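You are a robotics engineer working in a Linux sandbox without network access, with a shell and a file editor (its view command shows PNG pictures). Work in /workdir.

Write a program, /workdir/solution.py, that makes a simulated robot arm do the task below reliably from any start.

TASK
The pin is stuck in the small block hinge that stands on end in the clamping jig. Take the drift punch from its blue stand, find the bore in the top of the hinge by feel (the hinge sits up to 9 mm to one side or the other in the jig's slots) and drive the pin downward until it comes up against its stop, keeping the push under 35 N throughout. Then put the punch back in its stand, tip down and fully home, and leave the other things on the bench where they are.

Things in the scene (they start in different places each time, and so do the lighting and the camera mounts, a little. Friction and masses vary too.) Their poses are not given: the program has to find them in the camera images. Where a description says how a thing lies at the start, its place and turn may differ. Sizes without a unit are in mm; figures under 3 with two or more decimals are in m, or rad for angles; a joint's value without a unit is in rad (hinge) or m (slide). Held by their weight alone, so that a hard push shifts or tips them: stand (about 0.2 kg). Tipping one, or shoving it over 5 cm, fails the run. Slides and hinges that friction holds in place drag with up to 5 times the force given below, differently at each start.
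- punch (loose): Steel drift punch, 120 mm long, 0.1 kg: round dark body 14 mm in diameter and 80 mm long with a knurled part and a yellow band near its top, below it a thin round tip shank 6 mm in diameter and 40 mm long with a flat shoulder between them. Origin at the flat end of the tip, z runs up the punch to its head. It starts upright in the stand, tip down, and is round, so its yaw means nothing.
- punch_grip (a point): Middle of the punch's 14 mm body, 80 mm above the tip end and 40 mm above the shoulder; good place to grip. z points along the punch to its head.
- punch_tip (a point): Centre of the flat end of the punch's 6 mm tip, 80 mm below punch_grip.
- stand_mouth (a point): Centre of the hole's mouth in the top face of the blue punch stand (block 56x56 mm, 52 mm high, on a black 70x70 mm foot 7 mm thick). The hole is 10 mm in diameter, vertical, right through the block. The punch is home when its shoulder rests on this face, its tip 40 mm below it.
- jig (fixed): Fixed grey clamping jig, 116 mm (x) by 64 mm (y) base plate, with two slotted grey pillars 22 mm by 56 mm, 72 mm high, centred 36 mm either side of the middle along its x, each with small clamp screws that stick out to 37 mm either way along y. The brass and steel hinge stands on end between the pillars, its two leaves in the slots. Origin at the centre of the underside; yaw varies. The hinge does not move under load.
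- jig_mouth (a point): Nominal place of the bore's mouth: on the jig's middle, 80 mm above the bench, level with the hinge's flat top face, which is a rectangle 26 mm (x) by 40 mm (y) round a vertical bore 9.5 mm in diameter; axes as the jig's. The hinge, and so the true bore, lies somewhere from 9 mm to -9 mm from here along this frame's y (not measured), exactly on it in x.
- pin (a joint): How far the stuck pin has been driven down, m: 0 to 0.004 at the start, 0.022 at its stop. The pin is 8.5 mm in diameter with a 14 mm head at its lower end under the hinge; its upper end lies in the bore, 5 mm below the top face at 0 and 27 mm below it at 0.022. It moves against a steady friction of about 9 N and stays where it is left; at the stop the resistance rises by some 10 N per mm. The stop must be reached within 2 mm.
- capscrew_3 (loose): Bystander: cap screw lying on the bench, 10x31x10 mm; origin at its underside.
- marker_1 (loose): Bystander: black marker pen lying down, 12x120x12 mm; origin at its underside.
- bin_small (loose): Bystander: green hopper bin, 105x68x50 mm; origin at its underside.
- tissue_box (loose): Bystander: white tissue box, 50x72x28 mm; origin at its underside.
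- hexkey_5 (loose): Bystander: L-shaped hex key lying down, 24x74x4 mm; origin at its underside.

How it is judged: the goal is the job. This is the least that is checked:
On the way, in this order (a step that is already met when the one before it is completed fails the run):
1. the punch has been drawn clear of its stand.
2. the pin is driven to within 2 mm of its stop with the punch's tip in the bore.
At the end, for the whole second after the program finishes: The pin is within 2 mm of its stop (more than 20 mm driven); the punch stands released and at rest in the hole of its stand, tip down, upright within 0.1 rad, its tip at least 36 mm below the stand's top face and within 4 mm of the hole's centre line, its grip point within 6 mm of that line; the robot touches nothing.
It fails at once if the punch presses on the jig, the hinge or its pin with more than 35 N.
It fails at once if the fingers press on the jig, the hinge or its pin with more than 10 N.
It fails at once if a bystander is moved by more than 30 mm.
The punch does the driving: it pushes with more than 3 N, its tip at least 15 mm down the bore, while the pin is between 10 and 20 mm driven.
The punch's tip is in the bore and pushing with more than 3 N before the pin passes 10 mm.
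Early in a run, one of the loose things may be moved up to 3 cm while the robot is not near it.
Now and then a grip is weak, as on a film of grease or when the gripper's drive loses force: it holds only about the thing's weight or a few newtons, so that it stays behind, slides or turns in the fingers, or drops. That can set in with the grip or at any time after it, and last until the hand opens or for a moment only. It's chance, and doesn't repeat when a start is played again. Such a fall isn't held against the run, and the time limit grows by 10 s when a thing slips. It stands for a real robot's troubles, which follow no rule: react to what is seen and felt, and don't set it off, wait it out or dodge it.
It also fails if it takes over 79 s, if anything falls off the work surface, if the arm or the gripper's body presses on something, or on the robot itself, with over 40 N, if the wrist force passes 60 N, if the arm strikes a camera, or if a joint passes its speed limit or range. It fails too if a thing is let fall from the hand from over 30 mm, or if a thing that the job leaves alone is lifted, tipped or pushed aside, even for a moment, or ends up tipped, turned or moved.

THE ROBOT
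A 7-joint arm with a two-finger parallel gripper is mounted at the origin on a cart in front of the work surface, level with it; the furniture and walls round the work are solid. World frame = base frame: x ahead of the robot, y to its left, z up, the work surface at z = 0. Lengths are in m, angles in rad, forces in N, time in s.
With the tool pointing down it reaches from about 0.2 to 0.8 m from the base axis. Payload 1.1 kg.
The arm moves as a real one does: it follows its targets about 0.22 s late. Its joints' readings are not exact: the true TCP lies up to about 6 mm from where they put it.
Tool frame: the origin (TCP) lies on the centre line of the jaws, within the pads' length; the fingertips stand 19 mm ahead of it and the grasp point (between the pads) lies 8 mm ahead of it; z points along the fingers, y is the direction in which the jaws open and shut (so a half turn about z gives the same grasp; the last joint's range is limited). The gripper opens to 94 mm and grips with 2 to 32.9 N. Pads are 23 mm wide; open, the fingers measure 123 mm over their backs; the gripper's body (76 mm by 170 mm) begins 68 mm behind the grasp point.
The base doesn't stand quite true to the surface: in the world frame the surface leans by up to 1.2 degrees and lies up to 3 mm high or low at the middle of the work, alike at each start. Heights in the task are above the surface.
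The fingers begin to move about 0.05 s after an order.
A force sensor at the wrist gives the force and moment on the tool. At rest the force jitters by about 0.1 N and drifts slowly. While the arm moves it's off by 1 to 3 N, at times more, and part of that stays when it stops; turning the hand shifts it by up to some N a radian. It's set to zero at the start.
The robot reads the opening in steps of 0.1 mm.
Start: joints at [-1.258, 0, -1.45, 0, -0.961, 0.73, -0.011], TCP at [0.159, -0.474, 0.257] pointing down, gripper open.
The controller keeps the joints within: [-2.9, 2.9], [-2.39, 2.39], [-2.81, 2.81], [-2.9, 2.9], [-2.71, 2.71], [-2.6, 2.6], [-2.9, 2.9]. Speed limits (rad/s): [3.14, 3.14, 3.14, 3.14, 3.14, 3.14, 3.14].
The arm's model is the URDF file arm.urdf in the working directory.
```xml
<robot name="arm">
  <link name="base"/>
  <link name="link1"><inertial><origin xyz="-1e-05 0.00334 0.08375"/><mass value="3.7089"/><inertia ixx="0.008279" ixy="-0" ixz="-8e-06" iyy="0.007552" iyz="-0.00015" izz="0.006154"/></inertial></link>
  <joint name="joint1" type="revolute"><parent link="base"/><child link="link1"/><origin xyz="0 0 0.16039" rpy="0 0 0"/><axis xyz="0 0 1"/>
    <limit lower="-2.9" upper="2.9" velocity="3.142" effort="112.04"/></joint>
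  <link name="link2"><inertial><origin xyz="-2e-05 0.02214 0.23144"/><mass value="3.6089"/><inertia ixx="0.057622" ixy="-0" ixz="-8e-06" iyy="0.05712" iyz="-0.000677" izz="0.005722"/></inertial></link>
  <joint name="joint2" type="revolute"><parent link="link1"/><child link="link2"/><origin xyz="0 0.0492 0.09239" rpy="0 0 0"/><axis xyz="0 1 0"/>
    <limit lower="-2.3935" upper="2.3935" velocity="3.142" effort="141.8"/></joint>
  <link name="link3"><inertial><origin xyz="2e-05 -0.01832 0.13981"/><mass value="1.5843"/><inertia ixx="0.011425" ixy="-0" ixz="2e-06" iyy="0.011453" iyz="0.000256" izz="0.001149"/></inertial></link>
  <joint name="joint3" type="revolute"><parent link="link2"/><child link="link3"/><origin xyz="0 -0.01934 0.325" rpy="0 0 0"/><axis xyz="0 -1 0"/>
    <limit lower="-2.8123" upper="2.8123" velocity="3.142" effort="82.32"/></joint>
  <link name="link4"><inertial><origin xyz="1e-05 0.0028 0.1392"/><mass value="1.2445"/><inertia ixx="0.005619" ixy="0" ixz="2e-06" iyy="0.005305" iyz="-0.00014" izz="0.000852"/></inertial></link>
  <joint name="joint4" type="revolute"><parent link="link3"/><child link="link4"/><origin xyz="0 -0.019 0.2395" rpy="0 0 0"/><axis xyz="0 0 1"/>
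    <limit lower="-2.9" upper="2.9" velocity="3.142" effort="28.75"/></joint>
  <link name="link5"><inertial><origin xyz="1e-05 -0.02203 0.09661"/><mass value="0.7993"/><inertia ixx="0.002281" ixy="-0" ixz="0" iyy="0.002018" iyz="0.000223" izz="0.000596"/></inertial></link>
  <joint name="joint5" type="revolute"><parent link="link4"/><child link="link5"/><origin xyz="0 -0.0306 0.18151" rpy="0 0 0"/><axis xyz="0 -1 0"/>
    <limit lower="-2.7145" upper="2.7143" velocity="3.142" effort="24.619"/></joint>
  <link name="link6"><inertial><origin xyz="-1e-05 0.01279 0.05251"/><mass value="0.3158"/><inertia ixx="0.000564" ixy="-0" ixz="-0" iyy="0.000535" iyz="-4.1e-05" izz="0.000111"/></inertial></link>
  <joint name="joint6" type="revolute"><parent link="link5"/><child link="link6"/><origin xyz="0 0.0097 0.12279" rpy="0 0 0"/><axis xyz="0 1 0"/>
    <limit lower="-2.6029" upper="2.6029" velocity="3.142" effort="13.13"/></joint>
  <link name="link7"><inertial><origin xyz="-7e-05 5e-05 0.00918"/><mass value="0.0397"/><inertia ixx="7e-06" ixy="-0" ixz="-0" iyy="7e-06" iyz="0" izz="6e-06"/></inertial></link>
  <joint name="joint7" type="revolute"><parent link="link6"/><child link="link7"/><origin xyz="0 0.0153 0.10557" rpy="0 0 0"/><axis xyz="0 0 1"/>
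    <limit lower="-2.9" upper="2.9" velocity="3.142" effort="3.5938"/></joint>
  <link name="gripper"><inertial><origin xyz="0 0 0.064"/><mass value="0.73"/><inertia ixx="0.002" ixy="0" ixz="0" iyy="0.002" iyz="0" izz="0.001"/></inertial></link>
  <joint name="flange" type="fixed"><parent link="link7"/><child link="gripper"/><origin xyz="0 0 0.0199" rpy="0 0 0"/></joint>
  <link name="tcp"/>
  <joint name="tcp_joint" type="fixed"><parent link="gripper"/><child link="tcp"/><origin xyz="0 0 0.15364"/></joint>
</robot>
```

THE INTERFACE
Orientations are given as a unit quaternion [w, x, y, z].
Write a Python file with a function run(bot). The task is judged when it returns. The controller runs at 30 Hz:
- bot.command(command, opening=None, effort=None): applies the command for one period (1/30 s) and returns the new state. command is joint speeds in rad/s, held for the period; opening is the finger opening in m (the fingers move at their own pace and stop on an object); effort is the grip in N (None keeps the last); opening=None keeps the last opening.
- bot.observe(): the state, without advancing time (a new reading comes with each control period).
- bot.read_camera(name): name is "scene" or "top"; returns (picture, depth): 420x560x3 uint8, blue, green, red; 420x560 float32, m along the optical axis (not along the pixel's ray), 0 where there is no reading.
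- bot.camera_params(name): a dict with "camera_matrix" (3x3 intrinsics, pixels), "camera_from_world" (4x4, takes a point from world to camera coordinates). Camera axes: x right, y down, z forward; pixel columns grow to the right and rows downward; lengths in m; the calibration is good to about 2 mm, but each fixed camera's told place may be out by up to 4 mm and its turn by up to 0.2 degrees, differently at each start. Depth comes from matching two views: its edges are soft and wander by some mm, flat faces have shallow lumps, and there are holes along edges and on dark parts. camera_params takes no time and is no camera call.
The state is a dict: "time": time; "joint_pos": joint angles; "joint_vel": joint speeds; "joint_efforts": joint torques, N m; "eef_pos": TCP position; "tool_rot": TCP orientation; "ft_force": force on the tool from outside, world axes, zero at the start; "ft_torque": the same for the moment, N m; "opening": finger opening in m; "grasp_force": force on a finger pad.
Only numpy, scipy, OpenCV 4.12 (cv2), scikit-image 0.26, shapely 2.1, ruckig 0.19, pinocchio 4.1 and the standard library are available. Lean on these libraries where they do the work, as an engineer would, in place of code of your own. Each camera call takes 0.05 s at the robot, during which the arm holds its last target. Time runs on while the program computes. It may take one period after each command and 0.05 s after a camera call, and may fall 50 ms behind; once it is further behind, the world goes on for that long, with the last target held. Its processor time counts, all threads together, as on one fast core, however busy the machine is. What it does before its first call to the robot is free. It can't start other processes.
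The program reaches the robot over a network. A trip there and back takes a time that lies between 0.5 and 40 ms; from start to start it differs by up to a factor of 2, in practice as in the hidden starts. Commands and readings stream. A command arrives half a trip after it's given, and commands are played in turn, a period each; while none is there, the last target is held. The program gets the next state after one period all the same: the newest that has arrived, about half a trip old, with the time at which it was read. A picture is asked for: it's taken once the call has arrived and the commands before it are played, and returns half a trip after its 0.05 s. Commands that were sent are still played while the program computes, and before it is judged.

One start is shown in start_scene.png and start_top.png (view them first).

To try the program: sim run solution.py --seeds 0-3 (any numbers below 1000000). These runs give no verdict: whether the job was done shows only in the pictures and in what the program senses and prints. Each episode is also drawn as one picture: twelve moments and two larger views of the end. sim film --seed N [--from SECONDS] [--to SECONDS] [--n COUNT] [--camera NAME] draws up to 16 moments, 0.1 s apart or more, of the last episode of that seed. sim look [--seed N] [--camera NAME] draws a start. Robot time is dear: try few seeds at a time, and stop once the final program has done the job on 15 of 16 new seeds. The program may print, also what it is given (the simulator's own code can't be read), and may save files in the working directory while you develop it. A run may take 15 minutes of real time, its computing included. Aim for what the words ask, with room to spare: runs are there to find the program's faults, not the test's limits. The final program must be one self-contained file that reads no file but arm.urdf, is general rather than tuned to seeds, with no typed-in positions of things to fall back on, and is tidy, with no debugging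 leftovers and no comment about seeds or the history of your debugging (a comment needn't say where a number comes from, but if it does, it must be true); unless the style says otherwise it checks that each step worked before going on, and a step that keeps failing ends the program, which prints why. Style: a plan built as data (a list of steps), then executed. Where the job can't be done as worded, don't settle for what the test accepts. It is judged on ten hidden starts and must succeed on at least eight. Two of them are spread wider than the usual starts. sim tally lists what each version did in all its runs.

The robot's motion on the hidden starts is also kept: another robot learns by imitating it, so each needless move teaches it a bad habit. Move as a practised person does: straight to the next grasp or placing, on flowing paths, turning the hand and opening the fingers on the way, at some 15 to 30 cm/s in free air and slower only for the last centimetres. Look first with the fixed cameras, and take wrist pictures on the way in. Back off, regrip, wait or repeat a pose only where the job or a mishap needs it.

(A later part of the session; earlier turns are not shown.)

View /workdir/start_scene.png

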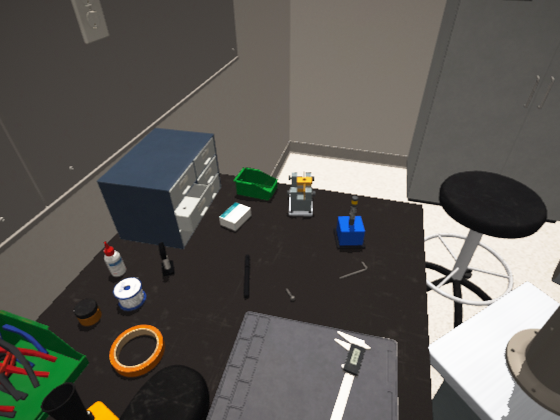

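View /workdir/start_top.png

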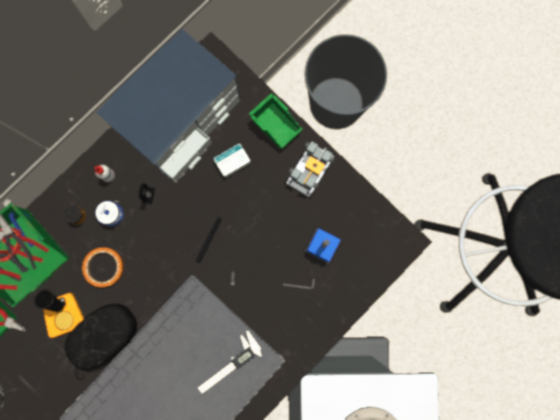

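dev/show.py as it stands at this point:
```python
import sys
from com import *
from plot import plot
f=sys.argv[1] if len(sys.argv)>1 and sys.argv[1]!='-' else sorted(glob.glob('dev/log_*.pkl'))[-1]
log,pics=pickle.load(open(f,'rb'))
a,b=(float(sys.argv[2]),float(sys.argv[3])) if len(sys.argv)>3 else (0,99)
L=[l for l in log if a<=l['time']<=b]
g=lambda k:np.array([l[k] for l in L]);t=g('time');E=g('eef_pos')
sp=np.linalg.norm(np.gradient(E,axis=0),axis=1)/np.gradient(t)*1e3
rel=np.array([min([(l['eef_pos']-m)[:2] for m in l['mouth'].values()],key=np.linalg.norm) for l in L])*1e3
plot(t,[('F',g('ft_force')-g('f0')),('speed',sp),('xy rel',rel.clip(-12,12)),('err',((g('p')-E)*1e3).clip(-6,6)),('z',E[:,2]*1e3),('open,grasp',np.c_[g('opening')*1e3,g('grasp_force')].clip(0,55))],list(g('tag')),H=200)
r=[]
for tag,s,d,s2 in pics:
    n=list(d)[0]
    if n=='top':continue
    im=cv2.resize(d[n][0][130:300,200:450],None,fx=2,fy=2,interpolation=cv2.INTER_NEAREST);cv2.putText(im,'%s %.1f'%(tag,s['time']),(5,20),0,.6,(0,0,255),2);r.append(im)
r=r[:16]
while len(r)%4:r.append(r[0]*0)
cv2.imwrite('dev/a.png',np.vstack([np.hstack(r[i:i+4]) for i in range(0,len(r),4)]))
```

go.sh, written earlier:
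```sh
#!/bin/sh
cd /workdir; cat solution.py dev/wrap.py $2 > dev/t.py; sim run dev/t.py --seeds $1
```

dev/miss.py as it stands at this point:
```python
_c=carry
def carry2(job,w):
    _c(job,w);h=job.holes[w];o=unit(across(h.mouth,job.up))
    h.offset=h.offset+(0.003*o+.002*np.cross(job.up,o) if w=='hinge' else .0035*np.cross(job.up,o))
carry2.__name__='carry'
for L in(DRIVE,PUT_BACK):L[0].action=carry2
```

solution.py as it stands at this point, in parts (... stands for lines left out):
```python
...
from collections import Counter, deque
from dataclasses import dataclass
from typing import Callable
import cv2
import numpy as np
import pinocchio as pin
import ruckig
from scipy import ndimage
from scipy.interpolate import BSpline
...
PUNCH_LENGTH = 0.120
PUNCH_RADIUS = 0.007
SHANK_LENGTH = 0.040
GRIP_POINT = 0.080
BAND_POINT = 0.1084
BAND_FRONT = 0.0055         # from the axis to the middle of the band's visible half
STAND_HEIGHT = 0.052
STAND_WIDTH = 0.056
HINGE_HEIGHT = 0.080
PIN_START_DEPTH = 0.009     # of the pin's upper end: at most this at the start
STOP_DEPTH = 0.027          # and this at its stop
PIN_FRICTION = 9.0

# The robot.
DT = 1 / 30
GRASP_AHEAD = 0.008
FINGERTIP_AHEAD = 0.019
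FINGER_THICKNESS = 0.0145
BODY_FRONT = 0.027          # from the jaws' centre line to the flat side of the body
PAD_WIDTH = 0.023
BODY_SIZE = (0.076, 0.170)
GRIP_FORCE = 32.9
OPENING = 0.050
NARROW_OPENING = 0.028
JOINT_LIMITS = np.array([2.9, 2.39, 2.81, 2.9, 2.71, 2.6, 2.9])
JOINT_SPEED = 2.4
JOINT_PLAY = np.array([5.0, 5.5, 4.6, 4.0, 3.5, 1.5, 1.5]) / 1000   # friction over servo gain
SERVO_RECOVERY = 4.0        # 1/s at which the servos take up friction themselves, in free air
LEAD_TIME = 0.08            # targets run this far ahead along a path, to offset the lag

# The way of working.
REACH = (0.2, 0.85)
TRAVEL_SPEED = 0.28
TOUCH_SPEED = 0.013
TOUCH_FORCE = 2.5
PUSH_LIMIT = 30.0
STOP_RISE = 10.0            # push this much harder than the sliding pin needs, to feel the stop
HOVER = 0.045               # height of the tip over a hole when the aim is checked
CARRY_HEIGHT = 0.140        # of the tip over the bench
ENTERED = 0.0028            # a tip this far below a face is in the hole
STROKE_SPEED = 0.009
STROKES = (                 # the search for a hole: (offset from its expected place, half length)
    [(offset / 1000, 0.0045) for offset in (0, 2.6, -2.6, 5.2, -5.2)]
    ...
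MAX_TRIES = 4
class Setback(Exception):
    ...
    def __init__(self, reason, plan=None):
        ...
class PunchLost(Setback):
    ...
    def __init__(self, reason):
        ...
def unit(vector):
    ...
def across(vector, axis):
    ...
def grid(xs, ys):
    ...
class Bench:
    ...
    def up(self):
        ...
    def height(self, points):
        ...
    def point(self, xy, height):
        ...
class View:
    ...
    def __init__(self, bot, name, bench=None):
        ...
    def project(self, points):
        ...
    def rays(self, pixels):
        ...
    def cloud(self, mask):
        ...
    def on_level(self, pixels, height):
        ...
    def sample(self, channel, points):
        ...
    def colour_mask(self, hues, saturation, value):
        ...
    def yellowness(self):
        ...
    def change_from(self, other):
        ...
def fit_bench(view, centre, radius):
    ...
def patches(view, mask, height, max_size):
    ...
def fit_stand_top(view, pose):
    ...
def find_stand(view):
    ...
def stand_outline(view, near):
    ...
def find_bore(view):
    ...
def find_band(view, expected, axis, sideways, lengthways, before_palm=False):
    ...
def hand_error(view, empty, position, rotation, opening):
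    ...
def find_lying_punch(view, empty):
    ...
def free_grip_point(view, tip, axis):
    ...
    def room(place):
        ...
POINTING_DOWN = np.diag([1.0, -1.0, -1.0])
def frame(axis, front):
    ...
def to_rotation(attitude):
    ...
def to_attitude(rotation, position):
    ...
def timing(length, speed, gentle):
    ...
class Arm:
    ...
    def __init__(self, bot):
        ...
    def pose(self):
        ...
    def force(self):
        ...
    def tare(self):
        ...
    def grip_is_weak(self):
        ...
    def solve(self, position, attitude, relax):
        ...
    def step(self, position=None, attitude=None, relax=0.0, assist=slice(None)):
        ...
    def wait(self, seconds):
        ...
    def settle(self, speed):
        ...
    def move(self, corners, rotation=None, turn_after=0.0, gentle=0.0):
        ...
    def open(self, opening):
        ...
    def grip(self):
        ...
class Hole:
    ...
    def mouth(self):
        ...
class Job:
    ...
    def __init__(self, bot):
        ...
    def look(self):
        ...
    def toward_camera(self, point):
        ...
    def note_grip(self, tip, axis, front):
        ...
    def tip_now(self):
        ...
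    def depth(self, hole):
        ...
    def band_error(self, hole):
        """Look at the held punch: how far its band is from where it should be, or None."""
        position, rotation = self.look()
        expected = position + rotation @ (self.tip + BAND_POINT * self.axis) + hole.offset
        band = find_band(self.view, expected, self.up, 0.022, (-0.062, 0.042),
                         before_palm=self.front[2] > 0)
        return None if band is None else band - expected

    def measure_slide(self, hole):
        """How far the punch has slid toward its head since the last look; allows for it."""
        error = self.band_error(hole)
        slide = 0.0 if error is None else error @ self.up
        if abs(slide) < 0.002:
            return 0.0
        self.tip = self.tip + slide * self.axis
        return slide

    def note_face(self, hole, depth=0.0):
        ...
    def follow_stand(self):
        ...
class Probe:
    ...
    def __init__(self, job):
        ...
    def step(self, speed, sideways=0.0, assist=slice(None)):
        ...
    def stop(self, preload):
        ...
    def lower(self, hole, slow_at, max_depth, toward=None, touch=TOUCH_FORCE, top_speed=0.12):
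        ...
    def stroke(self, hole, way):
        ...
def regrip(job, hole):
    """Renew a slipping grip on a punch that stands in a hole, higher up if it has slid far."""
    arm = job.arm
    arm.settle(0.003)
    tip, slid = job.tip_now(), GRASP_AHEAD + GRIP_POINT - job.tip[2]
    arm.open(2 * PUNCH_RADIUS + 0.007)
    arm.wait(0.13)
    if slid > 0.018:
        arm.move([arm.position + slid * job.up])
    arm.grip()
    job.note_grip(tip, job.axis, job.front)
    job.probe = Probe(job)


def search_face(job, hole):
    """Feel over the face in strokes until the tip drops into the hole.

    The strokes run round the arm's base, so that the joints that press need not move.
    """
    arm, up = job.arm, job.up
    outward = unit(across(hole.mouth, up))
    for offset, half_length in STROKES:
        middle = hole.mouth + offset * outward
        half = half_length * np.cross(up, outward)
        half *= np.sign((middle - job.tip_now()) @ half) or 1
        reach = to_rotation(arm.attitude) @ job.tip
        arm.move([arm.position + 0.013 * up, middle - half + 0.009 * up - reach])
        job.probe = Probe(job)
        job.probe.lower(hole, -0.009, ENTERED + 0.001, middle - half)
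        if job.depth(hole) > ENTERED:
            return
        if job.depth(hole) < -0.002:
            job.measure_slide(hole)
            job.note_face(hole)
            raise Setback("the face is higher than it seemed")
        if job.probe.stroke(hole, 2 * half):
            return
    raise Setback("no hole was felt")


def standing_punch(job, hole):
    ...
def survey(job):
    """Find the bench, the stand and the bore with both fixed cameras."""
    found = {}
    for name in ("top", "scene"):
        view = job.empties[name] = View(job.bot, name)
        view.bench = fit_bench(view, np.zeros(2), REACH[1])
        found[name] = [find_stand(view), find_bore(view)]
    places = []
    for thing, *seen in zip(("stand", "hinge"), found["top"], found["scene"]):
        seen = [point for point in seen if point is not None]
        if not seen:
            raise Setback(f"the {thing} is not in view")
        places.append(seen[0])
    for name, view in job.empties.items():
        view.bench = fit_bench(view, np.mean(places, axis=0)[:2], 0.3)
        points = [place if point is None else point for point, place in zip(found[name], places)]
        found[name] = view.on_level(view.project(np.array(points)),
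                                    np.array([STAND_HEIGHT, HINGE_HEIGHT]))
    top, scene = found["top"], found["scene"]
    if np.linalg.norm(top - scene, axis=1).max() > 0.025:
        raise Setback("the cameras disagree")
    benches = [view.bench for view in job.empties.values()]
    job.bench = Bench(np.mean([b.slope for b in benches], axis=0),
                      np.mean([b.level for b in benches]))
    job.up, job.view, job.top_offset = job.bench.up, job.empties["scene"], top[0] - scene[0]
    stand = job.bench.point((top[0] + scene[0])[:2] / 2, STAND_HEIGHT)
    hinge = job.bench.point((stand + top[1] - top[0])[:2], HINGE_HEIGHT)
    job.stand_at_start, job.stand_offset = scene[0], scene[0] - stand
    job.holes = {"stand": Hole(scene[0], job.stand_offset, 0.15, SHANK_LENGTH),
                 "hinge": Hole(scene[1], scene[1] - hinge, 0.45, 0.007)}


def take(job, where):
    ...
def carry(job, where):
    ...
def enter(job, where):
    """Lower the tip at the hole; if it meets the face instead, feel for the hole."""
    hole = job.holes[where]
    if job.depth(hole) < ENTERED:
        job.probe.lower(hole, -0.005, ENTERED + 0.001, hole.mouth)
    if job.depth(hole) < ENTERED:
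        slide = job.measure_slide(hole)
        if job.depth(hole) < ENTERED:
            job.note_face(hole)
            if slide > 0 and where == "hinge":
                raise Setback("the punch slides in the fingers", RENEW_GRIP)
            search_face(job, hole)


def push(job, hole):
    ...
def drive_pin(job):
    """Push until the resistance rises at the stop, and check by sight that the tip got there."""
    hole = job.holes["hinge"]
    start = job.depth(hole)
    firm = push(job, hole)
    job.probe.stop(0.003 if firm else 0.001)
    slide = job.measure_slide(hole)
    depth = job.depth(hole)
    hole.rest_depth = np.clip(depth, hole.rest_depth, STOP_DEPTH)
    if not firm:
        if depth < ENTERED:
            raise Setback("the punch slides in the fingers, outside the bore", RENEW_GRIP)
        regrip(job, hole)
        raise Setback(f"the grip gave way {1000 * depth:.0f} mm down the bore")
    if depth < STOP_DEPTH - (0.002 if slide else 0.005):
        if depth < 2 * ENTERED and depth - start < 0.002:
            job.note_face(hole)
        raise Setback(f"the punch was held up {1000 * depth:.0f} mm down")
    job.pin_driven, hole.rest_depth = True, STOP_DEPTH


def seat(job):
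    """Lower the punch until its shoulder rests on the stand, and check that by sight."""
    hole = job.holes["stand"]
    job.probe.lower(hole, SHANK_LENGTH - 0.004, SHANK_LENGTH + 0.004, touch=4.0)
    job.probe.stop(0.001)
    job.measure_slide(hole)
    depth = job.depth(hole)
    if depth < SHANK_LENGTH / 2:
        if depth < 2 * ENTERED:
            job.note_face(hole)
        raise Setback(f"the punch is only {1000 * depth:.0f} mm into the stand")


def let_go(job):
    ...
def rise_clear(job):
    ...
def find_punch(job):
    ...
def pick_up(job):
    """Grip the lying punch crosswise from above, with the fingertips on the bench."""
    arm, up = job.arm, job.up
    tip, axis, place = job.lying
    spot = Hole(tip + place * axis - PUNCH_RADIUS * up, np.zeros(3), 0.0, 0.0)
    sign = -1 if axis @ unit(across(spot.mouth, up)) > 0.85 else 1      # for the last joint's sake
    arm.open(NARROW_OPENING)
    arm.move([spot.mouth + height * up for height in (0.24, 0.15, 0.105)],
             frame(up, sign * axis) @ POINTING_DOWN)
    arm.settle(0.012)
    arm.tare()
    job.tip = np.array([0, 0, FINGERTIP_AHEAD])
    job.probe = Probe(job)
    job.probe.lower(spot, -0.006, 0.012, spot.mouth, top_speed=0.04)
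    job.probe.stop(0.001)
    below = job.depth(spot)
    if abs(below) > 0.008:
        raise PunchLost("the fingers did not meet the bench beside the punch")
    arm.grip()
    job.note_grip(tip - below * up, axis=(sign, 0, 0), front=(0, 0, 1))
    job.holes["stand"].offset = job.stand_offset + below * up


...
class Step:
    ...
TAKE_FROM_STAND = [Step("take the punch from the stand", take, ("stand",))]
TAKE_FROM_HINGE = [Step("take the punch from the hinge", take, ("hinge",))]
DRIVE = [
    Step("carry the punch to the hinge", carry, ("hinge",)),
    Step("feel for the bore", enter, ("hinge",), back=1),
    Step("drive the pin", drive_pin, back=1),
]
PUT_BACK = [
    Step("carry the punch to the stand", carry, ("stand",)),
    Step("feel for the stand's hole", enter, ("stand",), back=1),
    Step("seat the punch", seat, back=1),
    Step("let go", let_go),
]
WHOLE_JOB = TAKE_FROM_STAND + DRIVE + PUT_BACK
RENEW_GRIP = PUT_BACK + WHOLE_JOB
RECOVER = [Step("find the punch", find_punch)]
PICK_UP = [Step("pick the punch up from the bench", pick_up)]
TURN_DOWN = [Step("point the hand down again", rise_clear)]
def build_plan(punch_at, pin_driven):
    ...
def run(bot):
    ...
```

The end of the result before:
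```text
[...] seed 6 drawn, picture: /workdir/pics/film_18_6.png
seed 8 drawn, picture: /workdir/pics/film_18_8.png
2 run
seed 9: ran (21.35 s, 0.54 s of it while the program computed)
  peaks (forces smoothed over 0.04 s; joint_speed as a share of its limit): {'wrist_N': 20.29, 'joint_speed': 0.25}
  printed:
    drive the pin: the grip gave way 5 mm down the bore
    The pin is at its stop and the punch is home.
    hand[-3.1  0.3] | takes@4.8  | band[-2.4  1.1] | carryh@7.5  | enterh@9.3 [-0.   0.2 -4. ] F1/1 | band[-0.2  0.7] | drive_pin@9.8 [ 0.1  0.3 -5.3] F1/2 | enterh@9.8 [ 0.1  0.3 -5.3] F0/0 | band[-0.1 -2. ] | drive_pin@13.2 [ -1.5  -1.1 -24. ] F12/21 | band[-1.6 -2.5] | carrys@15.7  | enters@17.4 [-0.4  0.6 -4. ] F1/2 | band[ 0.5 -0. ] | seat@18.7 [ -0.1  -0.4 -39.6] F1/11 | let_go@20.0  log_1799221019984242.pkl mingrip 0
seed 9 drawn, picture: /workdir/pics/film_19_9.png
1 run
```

```bash
cd /workdir; python dev/show.py dev/log_1799220963570557.pkl 9 33
```

View /workdir/dev/p.png

View /workdir/pics/film_18_8.png

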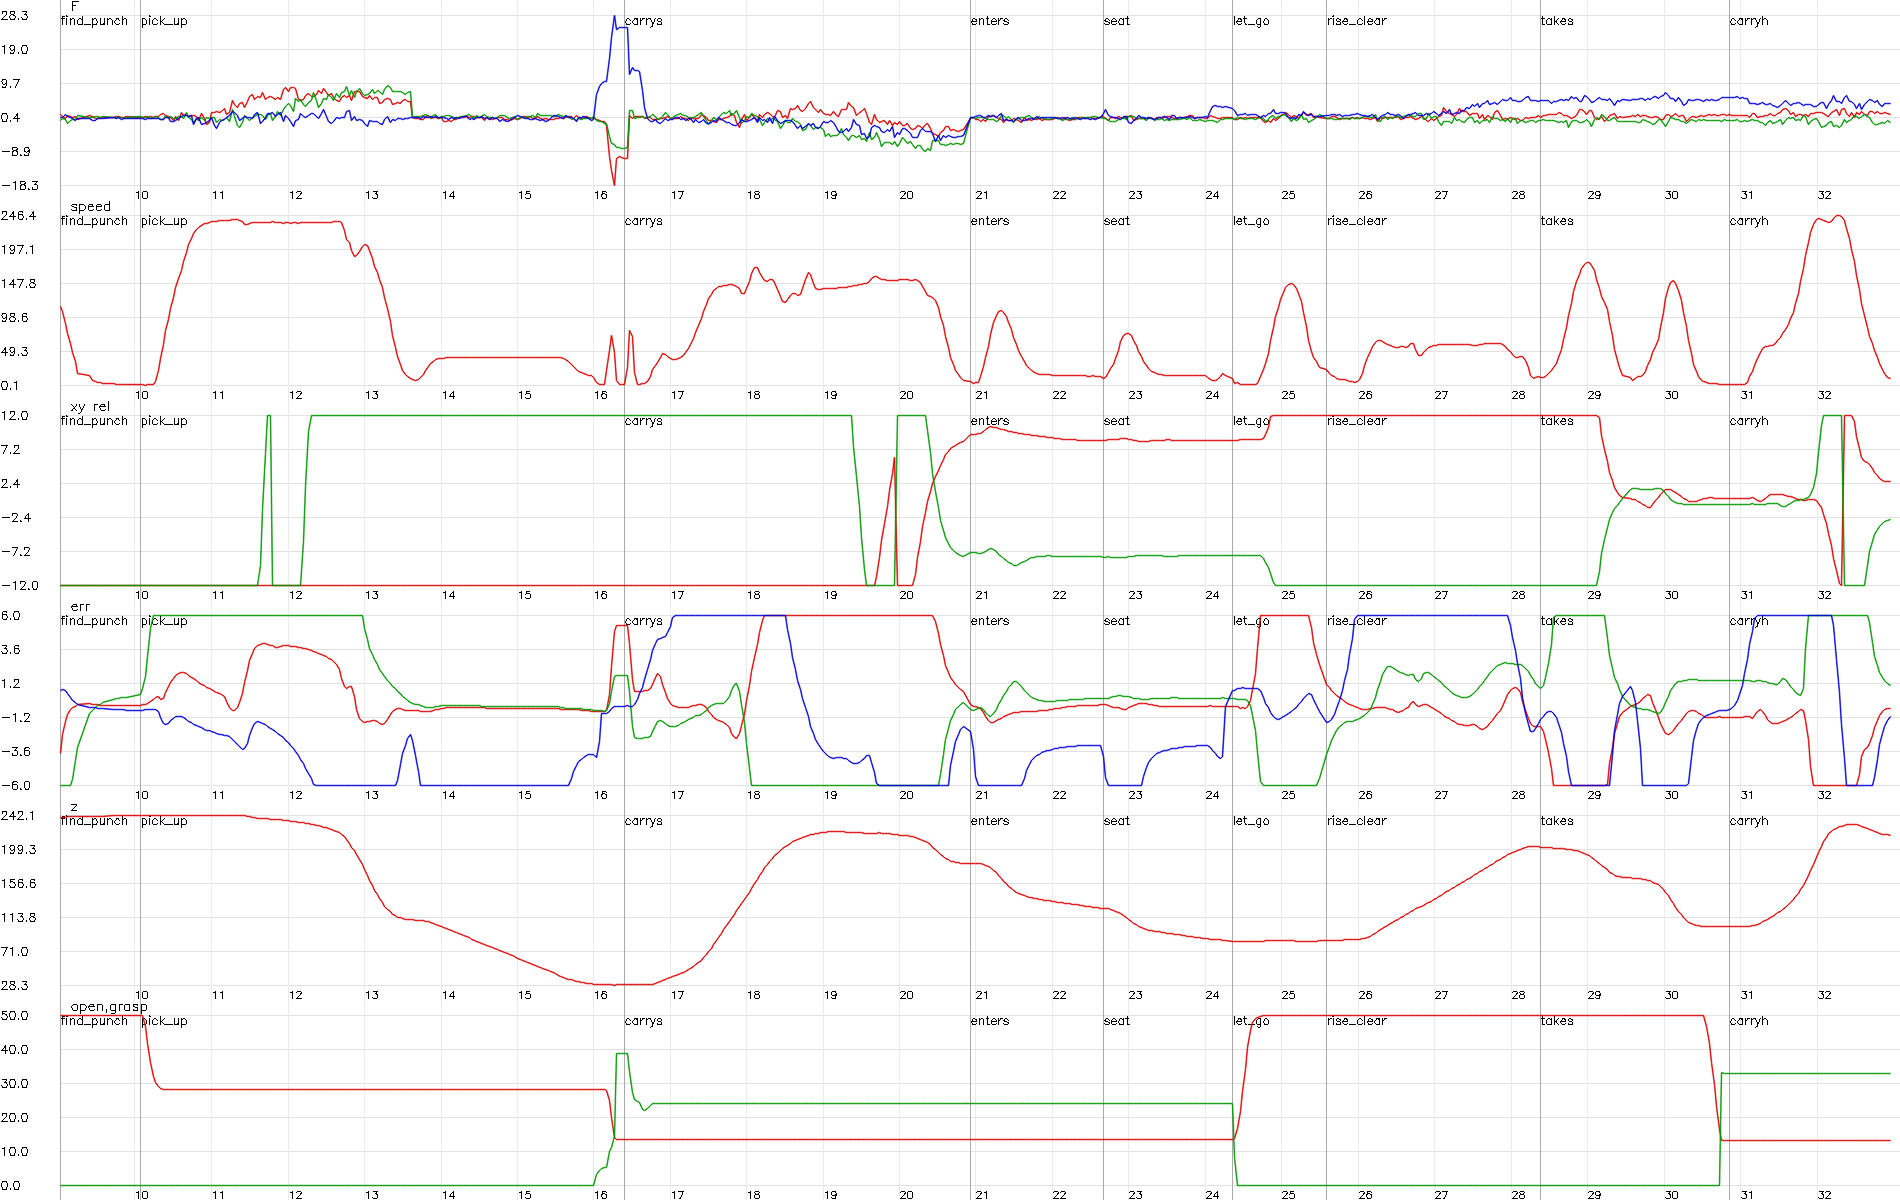

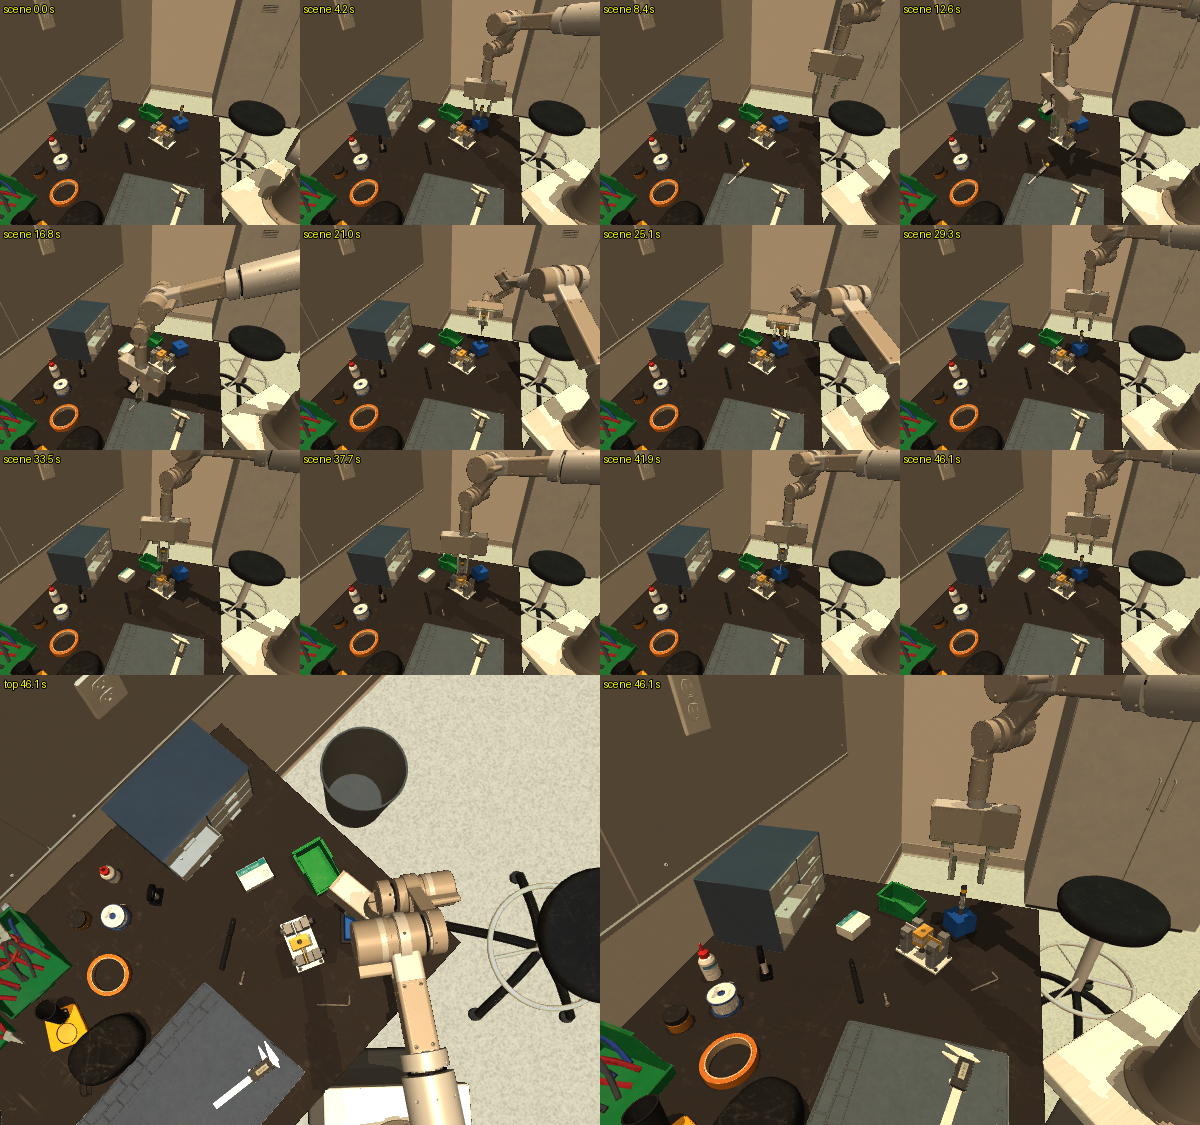

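```bash
cd /workdir; cat dev/edlib.py > dev/ed5.py; cat >> dev/ed5.py <<'E'
rep("BODY_FRONT = 0.027 ","BODY_FRONT = 0.025 ")
rep("PUSH_LIMIT = 30.0","PUSH_LIMIT = 31.0")
rep("""    job.probe.stop(0.001)
    below = job.depth(spot)
""","""    below = job.depth(spot)
""")
rep("""beside the punch")
""","""beside the punch")
    arm.move([arm.pose()[0] - 0.001 * up])      # ease off, so that the fingertips can slide
    arm.wait(0.15)
""")
rep("""    job.note_grip(tip, job.axis, job.front)
""","""    job.note_grip(tip, job.axis, job.front)
    job.measure_slide(hole, least=0.001)
""")
rep("def measure_slide(self, hole):","def measure_slide(self, hole, least=0.002):")
rep("if abs(slide) < 0.002:","if abs(slide) < least:")
rep("""    slide = job.measure_slide(hole)
    depth = job.depth(hole)
    hole.rest_depth""","""    job.measure_slide(hole)
    depth = job.depth(hole)
    hole.rest_depth""")
rep("""    if depth < STOP_DEPTH - (0.002 if slide else 0.005):
        if depth < 2 * ENTERED and depth - start < 0.002:
            job.note_face(hole)
""","""    gave_way = depth - start > 0.002
    if depth < STOP_DEPTH - (0.002 if gave_way else 0.005):
        if depth < 2 * ENTERED and not gave_way:
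            job.note_face(hole)
""")
between("    found = {}\n    for name in (\"top\"","    if np.linalg.norm(top - scene",'''    places = np.full((2, 2, 3), np.nan)     # by camera, then by thing
    for row, name in zip(places, ("top", "scene")):
        view = job.empties[name] = View(job.bot, name)
        view.bench = fit_bench(view, np.zeros(2), REACH[1])
        for place, point in zip(row, (find_stand(view), find_bore(view))):
            place[:] = np.nan if point is None else point
    missed = np.isnan(places[..., 0])
    if missed.sum() > 1:
        raise Setback("the stand and the hinge are not both in view")
    for camera, thing in np.argwhere(missed):
        way = places[1 - camera, thing] - places[1 - camera, 1 - thing]
        places[camera, thing] = places[camera, 1 - thing] + way
    for row, view in zip(places, job.empties.values()):
        view.bench = fit_bench(view, row.mean(axis=0)[:2], 0.3)
        row[:] = view.on_level(view.project(row), np.array([STAND_HEIGHT, HINGE_HEIGHT]))
    top, scene = places
''')
open('solution.py','w').write(s)
E
python dev/ed5.py
cat > dev/left.py <<'E'
# the punch stays behind on the first lift from the stand, and again on the first lift from the bore
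def inject(s,o,e):
    s.fault=s.fault or {}
    t=s.job.arm.state['time']
    if s.tag in('carryh','carrys'):
        t0=s.fault.setdefault(s.tag,t)
        if t-t0<1.3: return .0148,e
    return o,e
E
cat dev/miss.py dev/weak.py | sed 's/for L in(DRIVE,PUT_BACK):L\[0\].action=carry2/DRIVE[0].action=carry2/' > dev/face.py
cat > dev/slide.py <<'E'
# a moment's loss of grip in mid-carry, both ways
def inject(s,o,e):
    s.fault=s.fault or {}
    t=s.job.arm.state['time']
    if s.tag in('carryh','carrys') and t-s.t0>1.3:
        n=s.fault[s.tag]=s.fault.get(s.tag,0)+1
        if n<=2 and s.tag=='carryh': return .0146,e
    return o,e
E
dev/go.sh 10 dev/left.py; dev/go.sh 11 dev/face.py; dev/go.sh 12 dev/slide.py
```

```text
seed 10: ran (29.61 s, 0.21 s of it while the program computed)
  peaks (forces smoothed over 0.04 s; joint_speed as a share of its limit): {'wrist_N': 20.61, 'joint_speed': 0.23}
  printed:
    carry the punch to the hinge: the punch has slipped out of the fingers
    carry the punch to the stand: the punch has slipped out of the fingers
    The pin is at its stop and the punch is home.
    hand[-0.4  0.8] | takes@4.8  | carryh@6.2  | find_punch@6.7  | hand[-0.2  0.8] | takes@9.3  | band[-1.   1.3] | carryh@11.7  | enterh@13.4 [-0.1  0.2 -4. ] F0/2 | band[0.1 0.8] | drive_pin@16.7 [ -1.8  -1.5 -27. ] F12/21 | carrys@18.1  | find_punch@18.7  | hand[ 0.4 -0.2] | takeh@21.4  | band[0.  0.9] | carrys@23.6  | enters@25.4 [ 0.3 -0.2 -4.1] F0/2 | band[0.2 5.9] | seat@27.0 [ -0.2  -0.1 -39.6] F1/3 | let_go@28.2  log_1799221158408106.pkl mingrip 0
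seed 10 drawn, picture: /workdir/pics/film_20_10.png
1 run
seed 11: ran (36.37 s, 0.28 s of it while the program computed)
  peaks (forces smoothed over 0.04 s; joint_speed as a share of its limit): {'wrist_N': 21.44, 'joint_speed': 0.24}
  printed:
    drive the pin: the punch slides in the fingers, outside the bore
    The pin is at its stop and the punch is home.
    hand[ 0.8 -3.7] | takes@4.5  | band[-0.2  0.4] | carryh@6.7  | band[3.6 0.5] | SEARCH | enterh@10.6 [ 0.2 -1.  -3.9] F1/6 | band[2.7 4.2] | drive_pin@10.7 [ 0.6 -0.7 -0.8] F5/5 | band[-0.7  0.5] | carrys@12.7  | enters@14.4 [-0.2  0.4 -4.2] F1/2 | band[0.8 1.5] | seat@15.9 [ -0.4  -0.7 -42. ] F1/5 | let_go@17.1  | hand[-0.7  0.8] | takes@18.9  | band[4.1 0.3] | carryh@21.1  | band[3.7 0.2] | SEARCH | enterh@25.3 [-1.4  1.4 -4.1] F1/9 | band[3.7 0.3] | drive_pin@28.4 [ -2.9   0.1 -27.1] F12/22 | band[0.1 0.4] | carrys@30.5  | enters@32.2 [ 0.4 -0.5 -4.2] F1/1 | band[ 0.8 -0. ] | seat@33.6 [ -0.1  -0.3 -39.8] F1/9 | let_go@34.8  log_1799221230334955.pkl mingrip 2
seed 11 drawn, picture: /workdir/pics/film_21_11.png
1 run
seed 12: ran (20.25 s, 0.12 s of it while the program computed)
  peaks (forces smoothed over 0.04 s; joint_speed as a share of its limit): {'wrist_N': 20.33, 'joint_speed': 0.22}
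  printed:
    The pin is at its stop and the punch is home.
    hand[-1.   0.3] | takes@4.7  | band[-1.6 -8.6] | carryh@7.2  | enterh@8.8 [ 0.1 -0.  -4.2] F1/2 | band[0.1 0.3] | drive_pin@12.1 [ -1.9  -1.6 -26.4] F12/21 | band[-0.5 -0.1] | carrys@14.5  | enters@16.2 [-0.   0.1 -4.1] F1/2 | band[ 0.6 -0.2] | seat@17.6 [ -0.6  -0.3 -39.3] F1/9 | let_go@18.8  log_1799221270995531.pkl mingrip 0
seed 12 drawn, picture: /workdir/pics/film_22_12.png
1 run
```

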